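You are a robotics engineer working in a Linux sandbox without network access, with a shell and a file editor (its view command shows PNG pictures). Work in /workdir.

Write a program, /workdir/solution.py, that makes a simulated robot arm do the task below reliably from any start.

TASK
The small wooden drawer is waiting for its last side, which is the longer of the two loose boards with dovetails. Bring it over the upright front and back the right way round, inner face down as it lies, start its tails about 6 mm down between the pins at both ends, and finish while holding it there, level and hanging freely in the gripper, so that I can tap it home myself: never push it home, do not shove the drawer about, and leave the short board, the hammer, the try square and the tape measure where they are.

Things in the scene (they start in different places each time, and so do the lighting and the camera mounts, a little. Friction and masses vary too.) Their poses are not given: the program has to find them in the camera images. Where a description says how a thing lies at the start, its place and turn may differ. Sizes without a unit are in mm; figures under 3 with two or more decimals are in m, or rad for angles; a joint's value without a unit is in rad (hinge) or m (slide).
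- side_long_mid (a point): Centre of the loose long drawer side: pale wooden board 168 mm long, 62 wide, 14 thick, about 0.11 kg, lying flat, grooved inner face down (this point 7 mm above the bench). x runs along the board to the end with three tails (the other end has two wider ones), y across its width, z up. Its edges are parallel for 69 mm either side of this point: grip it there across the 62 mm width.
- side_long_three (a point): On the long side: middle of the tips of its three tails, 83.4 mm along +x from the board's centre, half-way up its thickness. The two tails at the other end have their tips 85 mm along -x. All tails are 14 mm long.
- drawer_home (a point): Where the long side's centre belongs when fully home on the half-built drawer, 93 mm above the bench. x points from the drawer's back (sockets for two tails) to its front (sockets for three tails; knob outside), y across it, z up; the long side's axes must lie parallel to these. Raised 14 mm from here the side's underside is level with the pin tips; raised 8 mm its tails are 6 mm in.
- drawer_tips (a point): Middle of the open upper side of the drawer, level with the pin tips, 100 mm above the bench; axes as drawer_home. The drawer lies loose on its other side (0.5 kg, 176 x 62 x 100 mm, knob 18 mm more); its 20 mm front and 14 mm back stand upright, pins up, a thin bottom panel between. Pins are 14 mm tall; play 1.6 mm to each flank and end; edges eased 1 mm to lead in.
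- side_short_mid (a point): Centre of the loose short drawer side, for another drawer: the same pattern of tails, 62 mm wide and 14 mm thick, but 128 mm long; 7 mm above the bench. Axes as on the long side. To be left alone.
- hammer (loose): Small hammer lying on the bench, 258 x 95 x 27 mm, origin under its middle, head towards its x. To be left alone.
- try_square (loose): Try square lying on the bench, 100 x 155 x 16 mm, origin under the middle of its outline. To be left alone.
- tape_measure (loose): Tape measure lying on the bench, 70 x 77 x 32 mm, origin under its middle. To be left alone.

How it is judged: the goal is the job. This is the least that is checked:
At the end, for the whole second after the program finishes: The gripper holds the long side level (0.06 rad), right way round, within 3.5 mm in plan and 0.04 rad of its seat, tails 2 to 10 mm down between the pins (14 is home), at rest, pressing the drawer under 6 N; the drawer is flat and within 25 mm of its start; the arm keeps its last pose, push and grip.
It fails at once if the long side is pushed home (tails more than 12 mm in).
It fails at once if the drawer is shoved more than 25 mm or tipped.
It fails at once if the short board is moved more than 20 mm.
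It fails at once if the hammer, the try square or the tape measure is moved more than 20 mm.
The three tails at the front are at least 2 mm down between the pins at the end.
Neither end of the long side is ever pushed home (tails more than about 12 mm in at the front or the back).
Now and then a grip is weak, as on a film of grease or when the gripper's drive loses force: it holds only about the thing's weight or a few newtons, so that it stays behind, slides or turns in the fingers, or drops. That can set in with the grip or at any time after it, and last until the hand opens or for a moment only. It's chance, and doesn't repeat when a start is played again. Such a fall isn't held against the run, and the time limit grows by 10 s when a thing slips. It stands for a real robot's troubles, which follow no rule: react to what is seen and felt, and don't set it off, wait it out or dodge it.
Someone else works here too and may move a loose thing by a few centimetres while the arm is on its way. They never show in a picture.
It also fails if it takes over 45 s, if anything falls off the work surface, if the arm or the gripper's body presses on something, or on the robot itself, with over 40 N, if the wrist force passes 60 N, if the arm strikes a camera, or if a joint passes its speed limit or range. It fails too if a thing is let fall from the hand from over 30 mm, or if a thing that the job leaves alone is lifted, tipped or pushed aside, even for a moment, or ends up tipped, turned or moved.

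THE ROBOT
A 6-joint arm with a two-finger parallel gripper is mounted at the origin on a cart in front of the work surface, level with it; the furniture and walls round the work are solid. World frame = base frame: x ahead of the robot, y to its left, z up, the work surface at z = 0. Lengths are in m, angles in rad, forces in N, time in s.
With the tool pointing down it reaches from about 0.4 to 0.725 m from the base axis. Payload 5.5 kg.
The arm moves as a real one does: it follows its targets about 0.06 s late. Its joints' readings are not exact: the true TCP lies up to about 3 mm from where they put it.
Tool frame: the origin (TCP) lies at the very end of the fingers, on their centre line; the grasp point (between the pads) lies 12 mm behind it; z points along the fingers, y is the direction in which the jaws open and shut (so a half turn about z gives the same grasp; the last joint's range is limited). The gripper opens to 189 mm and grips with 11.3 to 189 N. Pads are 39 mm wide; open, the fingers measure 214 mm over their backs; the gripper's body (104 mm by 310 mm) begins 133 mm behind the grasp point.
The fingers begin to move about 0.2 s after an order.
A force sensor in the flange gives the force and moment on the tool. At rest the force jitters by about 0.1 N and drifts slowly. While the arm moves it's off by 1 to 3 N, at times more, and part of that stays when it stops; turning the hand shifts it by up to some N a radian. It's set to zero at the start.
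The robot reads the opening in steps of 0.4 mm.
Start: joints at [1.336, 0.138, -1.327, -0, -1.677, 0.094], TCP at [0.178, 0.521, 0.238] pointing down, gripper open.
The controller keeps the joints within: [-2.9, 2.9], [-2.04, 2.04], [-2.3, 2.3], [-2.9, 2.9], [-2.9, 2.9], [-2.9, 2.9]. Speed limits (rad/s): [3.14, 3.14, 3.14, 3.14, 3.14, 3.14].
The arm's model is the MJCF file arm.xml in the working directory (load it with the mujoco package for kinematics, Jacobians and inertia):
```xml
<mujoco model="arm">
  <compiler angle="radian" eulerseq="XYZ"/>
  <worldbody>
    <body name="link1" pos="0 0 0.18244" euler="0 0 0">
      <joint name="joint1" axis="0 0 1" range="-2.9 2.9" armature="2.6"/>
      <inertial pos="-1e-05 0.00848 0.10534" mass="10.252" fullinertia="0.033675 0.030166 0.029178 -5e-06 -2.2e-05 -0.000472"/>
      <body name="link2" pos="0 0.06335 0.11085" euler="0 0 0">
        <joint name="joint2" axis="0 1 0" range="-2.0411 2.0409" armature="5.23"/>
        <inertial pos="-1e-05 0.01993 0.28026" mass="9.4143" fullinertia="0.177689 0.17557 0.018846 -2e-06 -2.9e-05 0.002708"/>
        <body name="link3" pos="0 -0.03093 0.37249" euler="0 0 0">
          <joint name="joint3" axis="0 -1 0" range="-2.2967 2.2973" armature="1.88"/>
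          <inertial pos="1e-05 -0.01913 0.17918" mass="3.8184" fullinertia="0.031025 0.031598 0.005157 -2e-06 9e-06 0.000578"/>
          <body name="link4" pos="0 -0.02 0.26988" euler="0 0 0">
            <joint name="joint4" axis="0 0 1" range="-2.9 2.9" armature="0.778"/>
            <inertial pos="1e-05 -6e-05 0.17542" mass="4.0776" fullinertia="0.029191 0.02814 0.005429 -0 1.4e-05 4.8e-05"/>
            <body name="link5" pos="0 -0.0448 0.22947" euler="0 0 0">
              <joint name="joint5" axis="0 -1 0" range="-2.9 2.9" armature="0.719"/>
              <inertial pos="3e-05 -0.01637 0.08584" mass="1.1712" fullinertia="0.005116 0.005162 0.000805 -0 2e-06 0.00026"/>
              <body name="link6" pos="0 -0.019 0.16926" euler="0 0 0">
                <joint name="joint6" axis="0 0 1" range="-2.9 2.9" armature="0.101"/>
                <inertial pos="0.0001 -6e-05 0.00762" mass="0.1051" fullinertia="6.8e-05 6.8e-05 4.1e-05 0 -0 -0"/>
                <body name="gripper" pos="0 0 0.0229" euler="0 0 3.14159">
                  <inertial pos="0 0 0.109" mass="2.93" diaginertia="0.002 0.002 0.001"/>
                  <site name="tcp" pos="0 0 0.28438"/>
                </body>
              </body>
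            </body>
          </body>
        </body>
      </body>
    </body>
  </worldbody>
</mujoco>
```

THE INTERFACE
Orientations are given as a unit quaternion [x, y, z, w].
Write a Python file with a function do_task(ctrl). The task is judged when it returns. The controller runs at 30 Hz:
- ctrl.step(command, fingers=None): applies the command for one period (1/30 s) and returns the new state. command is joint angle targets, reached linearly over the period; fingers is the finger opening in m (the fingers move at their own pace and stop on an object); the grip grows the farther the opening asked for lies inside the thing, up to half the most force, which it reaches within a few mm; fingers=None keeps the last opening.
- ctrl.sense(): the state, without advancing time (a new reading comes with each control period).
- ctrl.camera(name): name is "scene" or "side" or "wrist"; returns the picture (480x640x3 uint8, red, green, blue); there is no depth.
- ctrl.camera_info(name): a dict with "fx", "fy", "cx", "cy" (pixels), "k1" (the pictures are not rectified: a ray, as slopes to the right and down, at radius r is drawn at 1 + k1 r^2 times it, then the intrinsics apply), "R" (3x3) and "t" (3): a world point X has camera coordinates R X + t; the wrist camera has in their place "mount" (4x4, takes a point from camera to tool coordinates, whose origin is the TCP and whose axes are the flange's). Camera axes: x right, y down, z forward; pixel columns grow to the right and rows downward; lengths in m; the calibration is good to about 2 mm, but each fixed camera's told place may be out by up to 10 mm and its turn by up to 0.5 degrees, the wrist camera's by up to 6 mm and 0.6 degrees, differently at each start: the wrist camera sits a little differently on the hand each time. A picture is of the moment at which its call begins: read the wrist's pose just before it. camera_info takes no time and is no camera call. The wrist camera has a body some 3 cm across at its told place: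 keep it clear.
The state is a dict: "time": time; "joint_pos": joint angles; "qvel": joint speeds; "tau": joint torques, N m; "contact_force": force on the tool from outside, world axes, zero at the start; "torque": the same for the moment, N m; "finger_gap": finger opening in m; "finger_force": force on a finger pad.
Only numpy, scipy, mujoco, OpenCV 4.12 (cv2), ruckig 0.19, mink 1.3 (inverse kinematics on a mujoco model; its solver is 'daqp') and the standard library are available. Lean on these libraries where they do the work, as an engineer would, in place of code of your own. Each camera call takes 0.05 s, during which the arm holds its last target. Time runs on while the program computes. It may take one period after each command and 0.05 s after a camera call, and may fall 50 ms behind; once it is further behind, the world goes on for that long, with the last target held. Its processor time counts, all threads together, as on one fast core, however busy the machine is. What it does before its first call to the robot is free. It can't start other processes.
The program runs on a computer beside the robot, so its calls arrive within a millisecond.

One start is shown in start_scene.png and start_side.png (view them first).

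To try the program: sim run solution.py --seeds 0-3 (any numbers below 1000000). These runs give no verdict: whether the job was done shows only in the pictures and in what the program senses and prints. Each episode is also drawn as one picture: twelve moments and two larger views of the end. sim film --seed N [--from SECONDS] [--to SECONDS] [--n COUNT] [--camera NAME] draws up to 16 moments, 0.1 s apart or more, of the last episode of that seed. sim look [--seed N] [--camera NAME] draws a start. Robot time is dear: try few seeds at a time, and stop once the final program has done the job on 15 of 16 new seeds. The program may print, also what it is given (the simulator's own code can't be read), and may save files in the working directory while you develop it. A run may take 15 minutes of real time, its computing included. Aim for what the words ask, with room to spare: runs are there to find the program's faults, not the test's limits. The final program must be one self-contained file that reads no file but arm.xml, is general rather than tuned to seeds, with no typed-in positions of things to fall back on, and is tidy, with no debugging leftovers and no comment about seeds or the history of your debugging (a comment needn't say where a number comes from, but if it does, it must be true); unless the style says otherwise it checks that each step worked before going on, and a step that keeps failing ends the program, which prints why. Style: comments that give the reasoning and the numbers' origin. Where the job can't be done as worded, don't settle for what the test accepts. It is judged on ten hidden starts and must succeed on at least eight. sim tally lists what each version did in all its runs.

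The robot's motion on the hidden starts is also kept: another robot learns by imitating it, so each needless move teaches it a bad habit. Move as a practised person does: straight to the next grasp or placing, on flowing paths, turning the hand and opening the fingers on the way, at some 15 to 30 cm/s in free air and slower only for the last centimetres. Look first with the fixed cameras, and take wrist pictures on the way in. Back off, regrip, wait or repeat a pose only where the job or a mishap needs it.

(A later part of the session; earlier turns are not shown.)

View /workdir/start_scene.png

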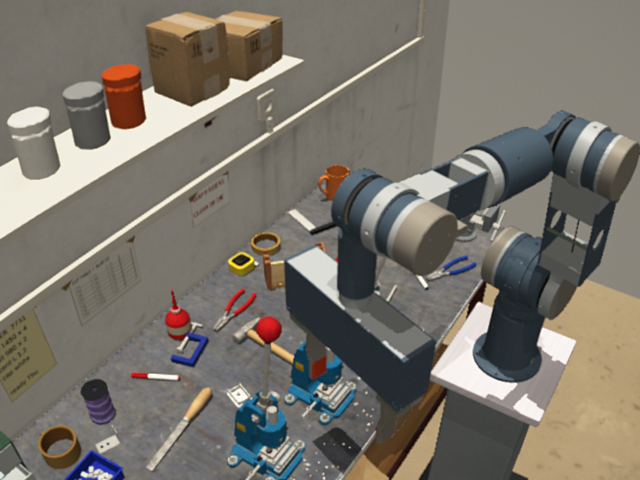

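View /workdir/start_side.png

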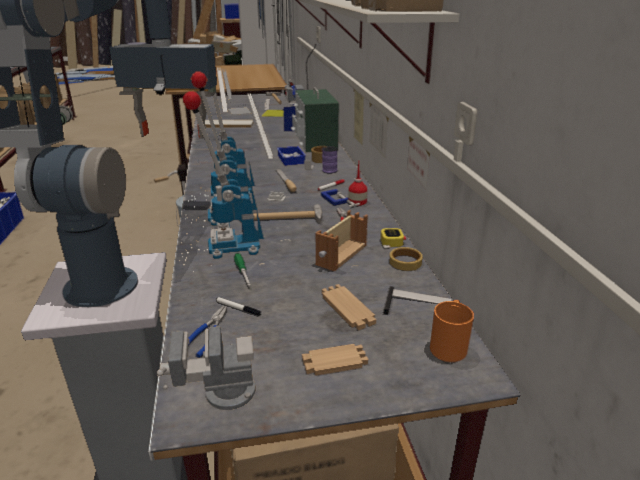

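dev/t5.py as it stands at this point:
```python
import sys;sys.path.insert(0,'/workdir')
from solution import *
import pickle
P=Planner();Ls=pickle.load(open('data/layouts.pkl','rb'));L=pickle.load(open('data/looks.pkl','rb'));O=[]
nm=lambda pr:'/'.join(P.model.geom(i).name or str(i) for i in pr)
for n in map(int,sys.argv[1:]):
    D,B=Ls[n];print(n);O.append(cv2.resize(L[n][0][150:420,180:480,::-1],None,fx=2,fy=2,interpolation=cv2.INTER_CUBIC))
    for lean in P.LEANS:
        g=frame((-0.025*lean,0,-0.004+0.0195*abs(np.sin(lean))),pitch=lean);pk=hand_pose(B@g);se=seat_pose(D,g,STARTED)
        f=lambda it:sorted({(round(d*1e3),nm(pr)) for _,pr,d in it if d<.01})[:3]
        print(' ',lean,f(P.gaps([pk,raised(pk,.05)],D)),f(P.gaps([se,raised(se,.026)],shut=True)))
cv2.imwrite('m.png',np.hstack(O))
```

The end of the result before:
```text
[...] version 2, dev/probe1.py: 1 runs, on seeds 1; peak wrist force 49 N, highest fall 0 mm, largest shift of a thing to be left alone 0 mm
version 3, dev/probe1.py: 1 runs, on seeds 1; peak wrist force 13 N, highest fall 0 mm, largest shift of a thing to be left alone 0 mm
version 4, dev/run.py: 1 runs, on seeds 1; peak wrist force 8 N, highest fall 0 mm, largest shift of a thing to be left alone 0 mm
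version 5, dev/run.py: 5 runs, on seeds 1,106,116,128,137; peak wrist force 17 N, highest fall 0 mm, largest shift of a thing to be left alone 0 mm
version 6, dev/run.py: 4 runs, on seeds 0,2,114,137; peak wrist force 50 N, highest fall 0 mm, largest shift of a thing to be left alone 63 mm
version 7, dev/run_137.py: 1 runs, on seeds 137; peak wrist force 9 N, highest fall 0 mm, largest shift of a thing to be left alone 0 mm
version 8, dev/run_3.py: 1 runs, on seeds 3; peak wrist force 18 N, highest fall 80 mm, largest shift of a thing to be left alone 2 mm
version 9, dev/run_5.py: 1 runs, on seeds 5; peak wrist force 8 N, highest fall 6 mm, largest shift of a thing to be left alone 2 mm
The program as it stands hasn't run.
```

```bash
cd /workdir; cat -n solution.py | sed -n '960,$p'; python dev/t5.py 22 55 42
```

```text
   960	            rises, drops = ((0.13, 0.06), (goal[2] + 0.07, 0)) if far else ((0, 0.13), (0, 0.13))
   961	            arm.queue.extend(self.planner.route(arm.end, goal, rises, drops, self.drawer,
   962	                                                lead=[*arm.recent, *arm.queue]))
   963	
   964	        def follow(part):
   965	            seen = self.look(part)
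   966	            aim()
   967	            return seen
   968	
   969	        aim()
   970	        if arm.pose[1] > 0.3:       # on the way from the start the camera passes over the drawer
   971	            arm.run(until=lambda: arm.pose[1] < self.drawer[1, 3] + 0.03)
   972	            follow(THE_DRAWER)
   973	        arm.run(until=lambda: norm(arm.pose[:3] - arm.end[:3]) < 0.17)
   974	        follow(THE_BOARD)
   975	        for _ in range(4):
   976	            arm.run()
   977	            arm.wait(2 * PERIOD)
   978	            aimed = arm.end
   979	            if not follow(THE_BOARD):
   980	                arm.settle()
   981	                if not self.survey({THE_BOARD: (WORK_AREA, [0.007])}):
   982	                    break
   983	                aim()
   984	            elif norm(arm.end - aimed) < 0.02 and norm(arm.end[:2] - aimed[:2]) < 0.004:
   985	                return hand_pose(self.board @ grip), seats
   986	        raise Mishap("the long board is not to be seen under the hand")
   987	
   988	    def pick(self):
   989	        """Grip the board across its middle; tells whether this grip can seat it."""
   990	        arm = self.arm
   991	        pose, seats = self.approach_board()
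   992	        # Slowly from where a finger could land on a neighbour, so that a touch stays light.
   993	        arm.add(raised(pose, 0.024), 0.12)
   994	        arm.add(pose, 0.042)
   995	        # The fingers start 0.2 s after their order, so it is given just before the hand arrives.
   996	        if not arm.lower(limit=8.0, short=0.004):
   997	            self.offsets.rotate()
   998	            raise Mishap("the fingers touched something on the way down")
   999	        arm.fingers = SHUT
  1000	        arm.lower(limit=8.0, short=0.0002)
  1001	        for _ in range(30):
  1002	            arm.step()
  1003	            if arm.state["finger_force"] > 3 * FIRM:
  1004	                break
  1005	        if not self.holding() or arm.state["finger_force"] < FIRM:
  1006	            raise Mishap("the fingers did not get a firm hold")
  1007	        if self.board[2, 3] < 0.01 or self.lying is None:
  1008	            self.lying = self.board
  1009	        x, _, z, yaw, pitch, _ = euler_pose(inv(self.board) @ arm.tool() @ FLIP)
  1010	        squared = frame((x, 0, z), np.pi * round(yaw / np.pi), pitch)
  1011	        self.belief.held, self.as_gripped, self.weak_for, self.starting = True, None, 0.0, False
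  1012	        self.belief.reset(THE_BOARD, FLIP @ inv(squared), GRIPPED)
  1013	        self.look(THE_BOARD)
  1014	        self.as_gripped = self.board
  1015	        arm.watch = self.watch_grip
  1016	        return seats
  1017	
  1018	    def hover_pose(self, rise):
  1019	        pose = seat_pose(self.drawer, self.grip, rise)
  1020	        if abs(last_joint(pose)) > LAST_JOINT + 0.04 or self.planner.clearance(pose, shut=True) < TOUCHING:
  1021	            raise Mishap("the drawer can't be reached with this grip")
  1022	        return pose
  1023	
  1024	    def lift_off_drawer(self):
  1025	        """If the board is low over the drawer, take it straight up before it goes anywhere else."""
  1026	        arm = self.arm
  1027	        board, height = arm.tool() @ self.board, seat_pose(self.drawer, self.grip, CARRIED)[2]
  1028	        if board[2, 3] > 0.05 and norm(board[:2, 3] - self.drawer[:2, 3]) < 0.1 and arm.end[2] < height - 0.002:
  1029	            arm.add(np.r_[arm.end[:2], height, arm.end[3:]], 0.06)
  1030	            arm.settle()
  1031	
  1032	    def carry(self):
  1033	        """Lift the board and bring it over the drawer, looking at both on the way."""
  1034	        arm = self.arm
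  1035	
  1036	        def aim():
  1037	            goal = self.hover_pose(CARRIED)
  1038	            arm.queue.extend(self.planner.route(arm.end, goal, (goal[2], 0.06), (0,), self.drawer, self.grip,
  1039	                                                lead=[*arm.recent, *arm.queue]))
  1040	
  1041	        self.lift_off_drawer()
  1042	        start = arm.end
  1043	        aim()
  1044	        if arm.end[2] - start[2] > 0.06:
  1045	            arm.run(until=lambda: arm.pose[2] > start[2] + 0.05)
  1046	            self.look(THE_BOARD)
  1047	        arm.run(until=lambda: norm(arm.pose[:3] - arm.end[:3]) < 0.085 and abs(arm.pose[3] - arm.end[3]) < 0.3)
  1048	        # The board may hide the drawer in these pictures; the one before the tails start decides.
  1049	        for turn in range(3):
  1050	            self.look(THE_BOARD, THE_DRAWER)
  1051	            goal = self.hover_pose(CARRIED)
  1052	            shift = abs(end_gaps(hand_frame(arm.end), hand_frame(goal))).max()
  1053	            if shift > 0.02:
  1054	                arm.queue.clear()
  1055	                aim()
  1056	            else:
  1057	                arm.bend(goal)
  1058	            if turn > 0 and shift < 0.005:
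  1059	                return
  1060	            arm.run()
  1061	            arm.wait(6 * PERIOD)
  1062	
  1063	    def look_past_board(self):
  1064	        """Lift the board clear and a little aside, and measure the drawer afresh."""
  1065	        arm = self.arm
  1066	        arm.queue.clear()
  1067	        self.lift_off_drawer()
  1068	        aside = max((arm.end + np.r_[side * 0.05 * self.drawer[:3, 1], 0, 0, 0] for side in (1, -1)),
  1069	                    key=lambda pose: self.planner.clearance(pose, shut=True) - 0.01 * pose[0])
  1070	        arm.add(aside, 0.15)
  1071	        arm.settle()
  1072	        self.belief.loosen(THE_DRAWER, (0.003, 0.003, 0, 0, 0, 0.03))
  1073	        if THE_DRAWER not in self.look(THE_BOARD, THE_DRAWER):
  1074	            self.survey({THE_DRAWER: (around(self.drawer, 0.1), [0])})
  1075	
  1076	    def misfit(self, rise):
  1077	        """The board's ends relative to where they belong, in drawer axes."""
  1078	        return end_gaps(self.drawer @ frame((0, 0, HOME + rise)), self.arm.tool() @ self.board)
  1079	
  1080	    def insert(self):
  1081	        """Line up just above the pins, lower the tails 6 mm and check; False if they caught."""
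  1082	        arm = self.arm
  1083	        for short in (0.007, 0, 0):
  1084	            aimed = self.hover_pose(READY)
  1085	            arm.add(aimed, 0.045)
  1086	            if not arm.lower(limit=5.0, short=short) or THE_DRAWER not in self.look(THE_BOARD, THE_DRAWER):
  1087	                return False
  1088	            # A small last correction is over before the tails are down at the pins.
  1089	            if abs(end_gaps(hand_frame(aimed), hand_frame(self.hover_pose(READY)))[:, :2]).max() < 0.002:
  1090	                break
  1091	        else:
  1092	            return False
  1093	        free = np.median(arm.pushes)
  1094	        arm.add(self.hover_pose(READY), 0.045)
  1095	        for _ in range(3):
  1096	            arm.add(self.hover_pose(STARTED), 0.016)
  1097	            if not arm.lower(limit=2.0):
  1098	                return False
  1099	            arm.wait(2 * PERIOD)
  1100	            if THE_DRAWER not in self.look(THE_BOARD, THE_DRAWER):
  1101	                return False
  1102	            misfit = self.misfit(STARTED)
  1103	            if not self.slipping and abs(misfit[:, :2]).max() < 0.001 and abs(misfit[:, 2]).max() < 0.0015:
  1104	                return np.mean(list(arm.pushes)[-3:]) - free < 2.5
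  1105	        if self.slipping:
  1106	            raise Mishap("the board keeps sliding in the fingers")
  1107	        return False
  1108	
  1109	    def seat(self):
  1110	        for _ in range(3):
  1111	            self.starting = False
  1112	            self.carry()
  1113	            self.starting = True
  1114	            if self.insert():
  1115	                return
  1116	            print("the tails did not start freely: lifting them out for another look")
  1117	            self.look_past_board()
  1118	        raise Failure("the tails would not start between the pins")
  1119	
  1120	    def set_down(self, turn=0.0):
  1121	        """Lay the board back where it lay on the bench, turned by `turn`, and let go."""
  1122	        arm = self.arm
  1123	
  1124	        def watch():
  1125	            if not self.holding():
  1126	                raise Mishap("the board has left the fingers")
  1127	
  1128	        arm.watch = watch
  1129	        self.lift_off_drawer()
  1130	        place = self.lying @ frame(yaw=turn)
  1131	        pose = hand_pose(place @ self.grip)
  1132	        away = norm(pose[:2] - arm.end[:2]) > 0.02
  1133	        goal = raised(pose, 0.02)
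  1134	        if away or turn:
  1135	            height = seat_pose(self.drawer, self.grip, CARRIED)[2] if away else 0.045
  1136	            arm.queue.extend(self.planner.route(arm.end, goal, (height, 0.06), (height, 0.06), self.drawer,
  1137	                                                self.grip, lead=arm.recent))
  1138	        elif arm.end[2] > goal[2]:
  1139	            arm.add(goal, 0.15)
  1140	        arm.run()
  1141	        arm.add(pose, 0.03)
  1142	        arm.lower(limit=5.0)
  1143	        self.let_go(place)
  1144	
  1145	    def let_go(self, place):
  1146	        """Open, and rise a little to see the board, which is thought to lie at `place`."""
  1147	        arm = self.arm
  1148	        arm.watch, arm.fingers = None, OPEN
  1149	        self.belief.held = False
  1150	        self.belief.reset(THE_BOARD, place, LYING)
  1151	        self.rough.add(THE_BOARD)
  1152	        arm.settle()
  1153	        arm.wait(0.4)
  1154	        arm.add(np.r_[arm.end[:2], max(arm.end[2], place[2, 3] + ABOVE), arm.end[3:]], 0.15)
  1155	
  1156	    def recover(self):
  1157	        """After a mishap, get back to an open hand and a board whose place is known."""
  1158	        arm = self.arm
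  1159	        arm.watch = None
  1160	        arm.queue.clear()
  1161	        if self.belief.held and self.holding():
  1162	            try:
  1163	                return self.set_down()
  1164	            except Mishap as mishap:
  1165	                print(mishap)
  1166	                arm.queue.clear()
  1167	        last = arm.tool() @ self.board if self.belief.held else self.board
  1168	        on_bench = frame((*last[:2, 3], 0.007), heading(last))
  1169	        fell = self.belief.held and last[2, 3] > 0.03
  1170	        self.let_go(on_bench if self.belief.held else last)
  1171	        if fell:
  1172	            arm.settle()
  1173	            heights = [0.007] + [HOME + 0.01] * bool(norm(last[:2, 3] - self.drawer[:2, 3]) < 0.15)
  1174	            self.belief.reset(THE_DRAWER, self.drawer, (0.002, 0.002, 0.001, 0.003, 0.003, 0.02))
  1175	            fit = self.belief.searched(arm.picture("wrist"), THE_BOARD, around(last, 0.15), heights, self.pause)
  1176	            if fit.match.get(THE_BOARD, 0) > GOOD_MATCH:
  1177	                self.belief = fit
  1178	            else:
  1179	                self.survey({THE_BOARD: (around(last, 0.2), heights)})
  1180	
  1181	    def run(self):
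  1182	        self.calibrate()
  1183	        self.cross_presses()        # this runs while the side picture is worked out
  1184	        if not self.survey({THE_DRAWER: (WORK_AREA, [0]), THE_BOARD: (WORK_AREA, [0.007])}):
  1185	            raise Failure("the side camera does not show the drawer and the long board")
  1186	        for _ in range(5):
  1187	            try:
  1188	                if self.pick():
  1189	                    return self.seat()
  1190	                print("the last joint can't turn far enough with either grip: turning the board first")
  1191	                # Just so far that the grip half a turn from this one comes within range.
  1192	                angle = last_joint(self.arm.end)
  1193	                self.set_down(turn=-np.sign(angle) * max(0.15, np.pi - LAST_JOINT + 0.1 - abs(angle)))
  1194	            except Mishap as mishap:
  1195	                print(f"{self.arm.state['time']:.1f} s: {mishap}")
  1196	                self.recover()
  1197	        raise Failure("five tries at the board have failed")
  1198	
  1199	
  1200	def do_task(ctrl):
  1201	    job = Job(ctrl, Planner())
  1202	    try:
  1203	        job.run()
  1204	    except Failure as failure:
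  1205	        job.arm.watch = None
  1206	        job.arm.queue.clear()
  1207	        job.arm.settle()
  1208	        print(f"Giving up: {failure}.")
  1209	    else:
  1210	        depth = 6 - job.misfit(STARTED)[:, 2] / MM
  1211	        print(f"Holding the side with its tails {depth[0]:.1f} mm in at the front and {depth[1]:.1f} mm at the back.")
22
  0 [] [(-13, '5/body'), (-10, '5/body'), (4, '5/carriages')]
  0.1 [] [(-13, '5/body'), (-10, '5/body'), (4, '5/carriages')]
  -0.1 [] [(-13, '5/body'), (-9, '5/body'), (5, '5/carriages')]
  0.2 [] [(-13, '5/body'), (-10, '5/body'), (4, '5/carriages')]
  -0.2 [] [(-11, '5/body'), (-7, '5/body'), (6, '5/carriages')]
  0.3 [] [(-13, '5/body'), (-9, '5/body'), (4, '5/carriages')]
  -0.3 [] [(-2, '5/body'), (1, '5/body'), (9, '5/carriages')]
  0.42 [] [(-13, '5/body'), (-9, '5/body'), (5, '5/carriages')]
  -0.42 [(6, '22/wall')] []
  0.55 [] [(-12, '5/body'), (-7, '5/body'), (6, '5/carriages')]
  -0.55 [(-44, '22/wall'), (-22, '23/wall'), (8, '23/shelf')] []
55
  0 [(-4, 'anvil/fingers')] []
  0.1 [(-5, 'anvil/fingers')] []
  -0.1 [(-4, 'anvil/fingers')] []
  0.2 [(-6, 'anvil/fingers')] []
  -0.2 [(-4, 'anvil/fingers')] []
  0.3 [(-7, 'anvil/fingers')] [(-13, '22/shelf')]
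  -0.3 [(-3, 'anvil/fingers')] []
  0.42 [(-8, 'anvil/fingers'), (2, 'vise/carriages')] [(-18, '22/shelf'), (-6, '23/shelf'), (4, 'bracket/22')]
  -0.42 [(-3, 'anvil/fingers')] []
  0.55 [(-9, 'anvil/fingers'), (-9, 'vise/carriages'), (3, 'vise/body')] [(-15, '23/shelf'), (-5, 'bracket/22'), (1, '22/shelf')]
  -0.55 [(-1, 'anvil/fingers')] [(-15, '8/flange'), (-4, '8/flange'), (-2, '5/flange')]
42
  0 [] [(-12, '5/carriages'), (-11, '5/carriages'), (-10, '5/body')]
  0.1 [] [(-13, '5/body'), (-12, '5/body'), (-12, '5/carriages')]
  -0.1 [] [(-12, '5/carriages'), (-11, '5/carriages'), (-8, '5/body')]
  0.2 [] [(-4, '5/body'), (-2, '5/body'), (-2, '5/carriages')]
  -0.2 [] [(-12, '5/carriages'), (-11, '5/carriages'), (-8, '5/body')]
  0.3 [] [(4, 'press_column/fingertips'), (7, 'press_column/fingers'), (9, '5/body')]
  -0.3 [] [(-12, '5/carriages'), (-11, '5/carriages'), (-7, '5/body')]
  0.42 [] [(4, 'press_column/fingertips'), (7, 'press_column/fingers')]
  -0.42 [] [(-12, '5/carriages'), (-11, '5/body'), (-11, '5/carriages')]
  0.55 [] [(3, 'press_column/fingertips'), (4, 'press_column/fingertips'), (6, 'press_column/fingers')]
  -0.55 [] [(-12, '5/carriages'), (-8, '5/body'), (-5, '5/body')]
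```

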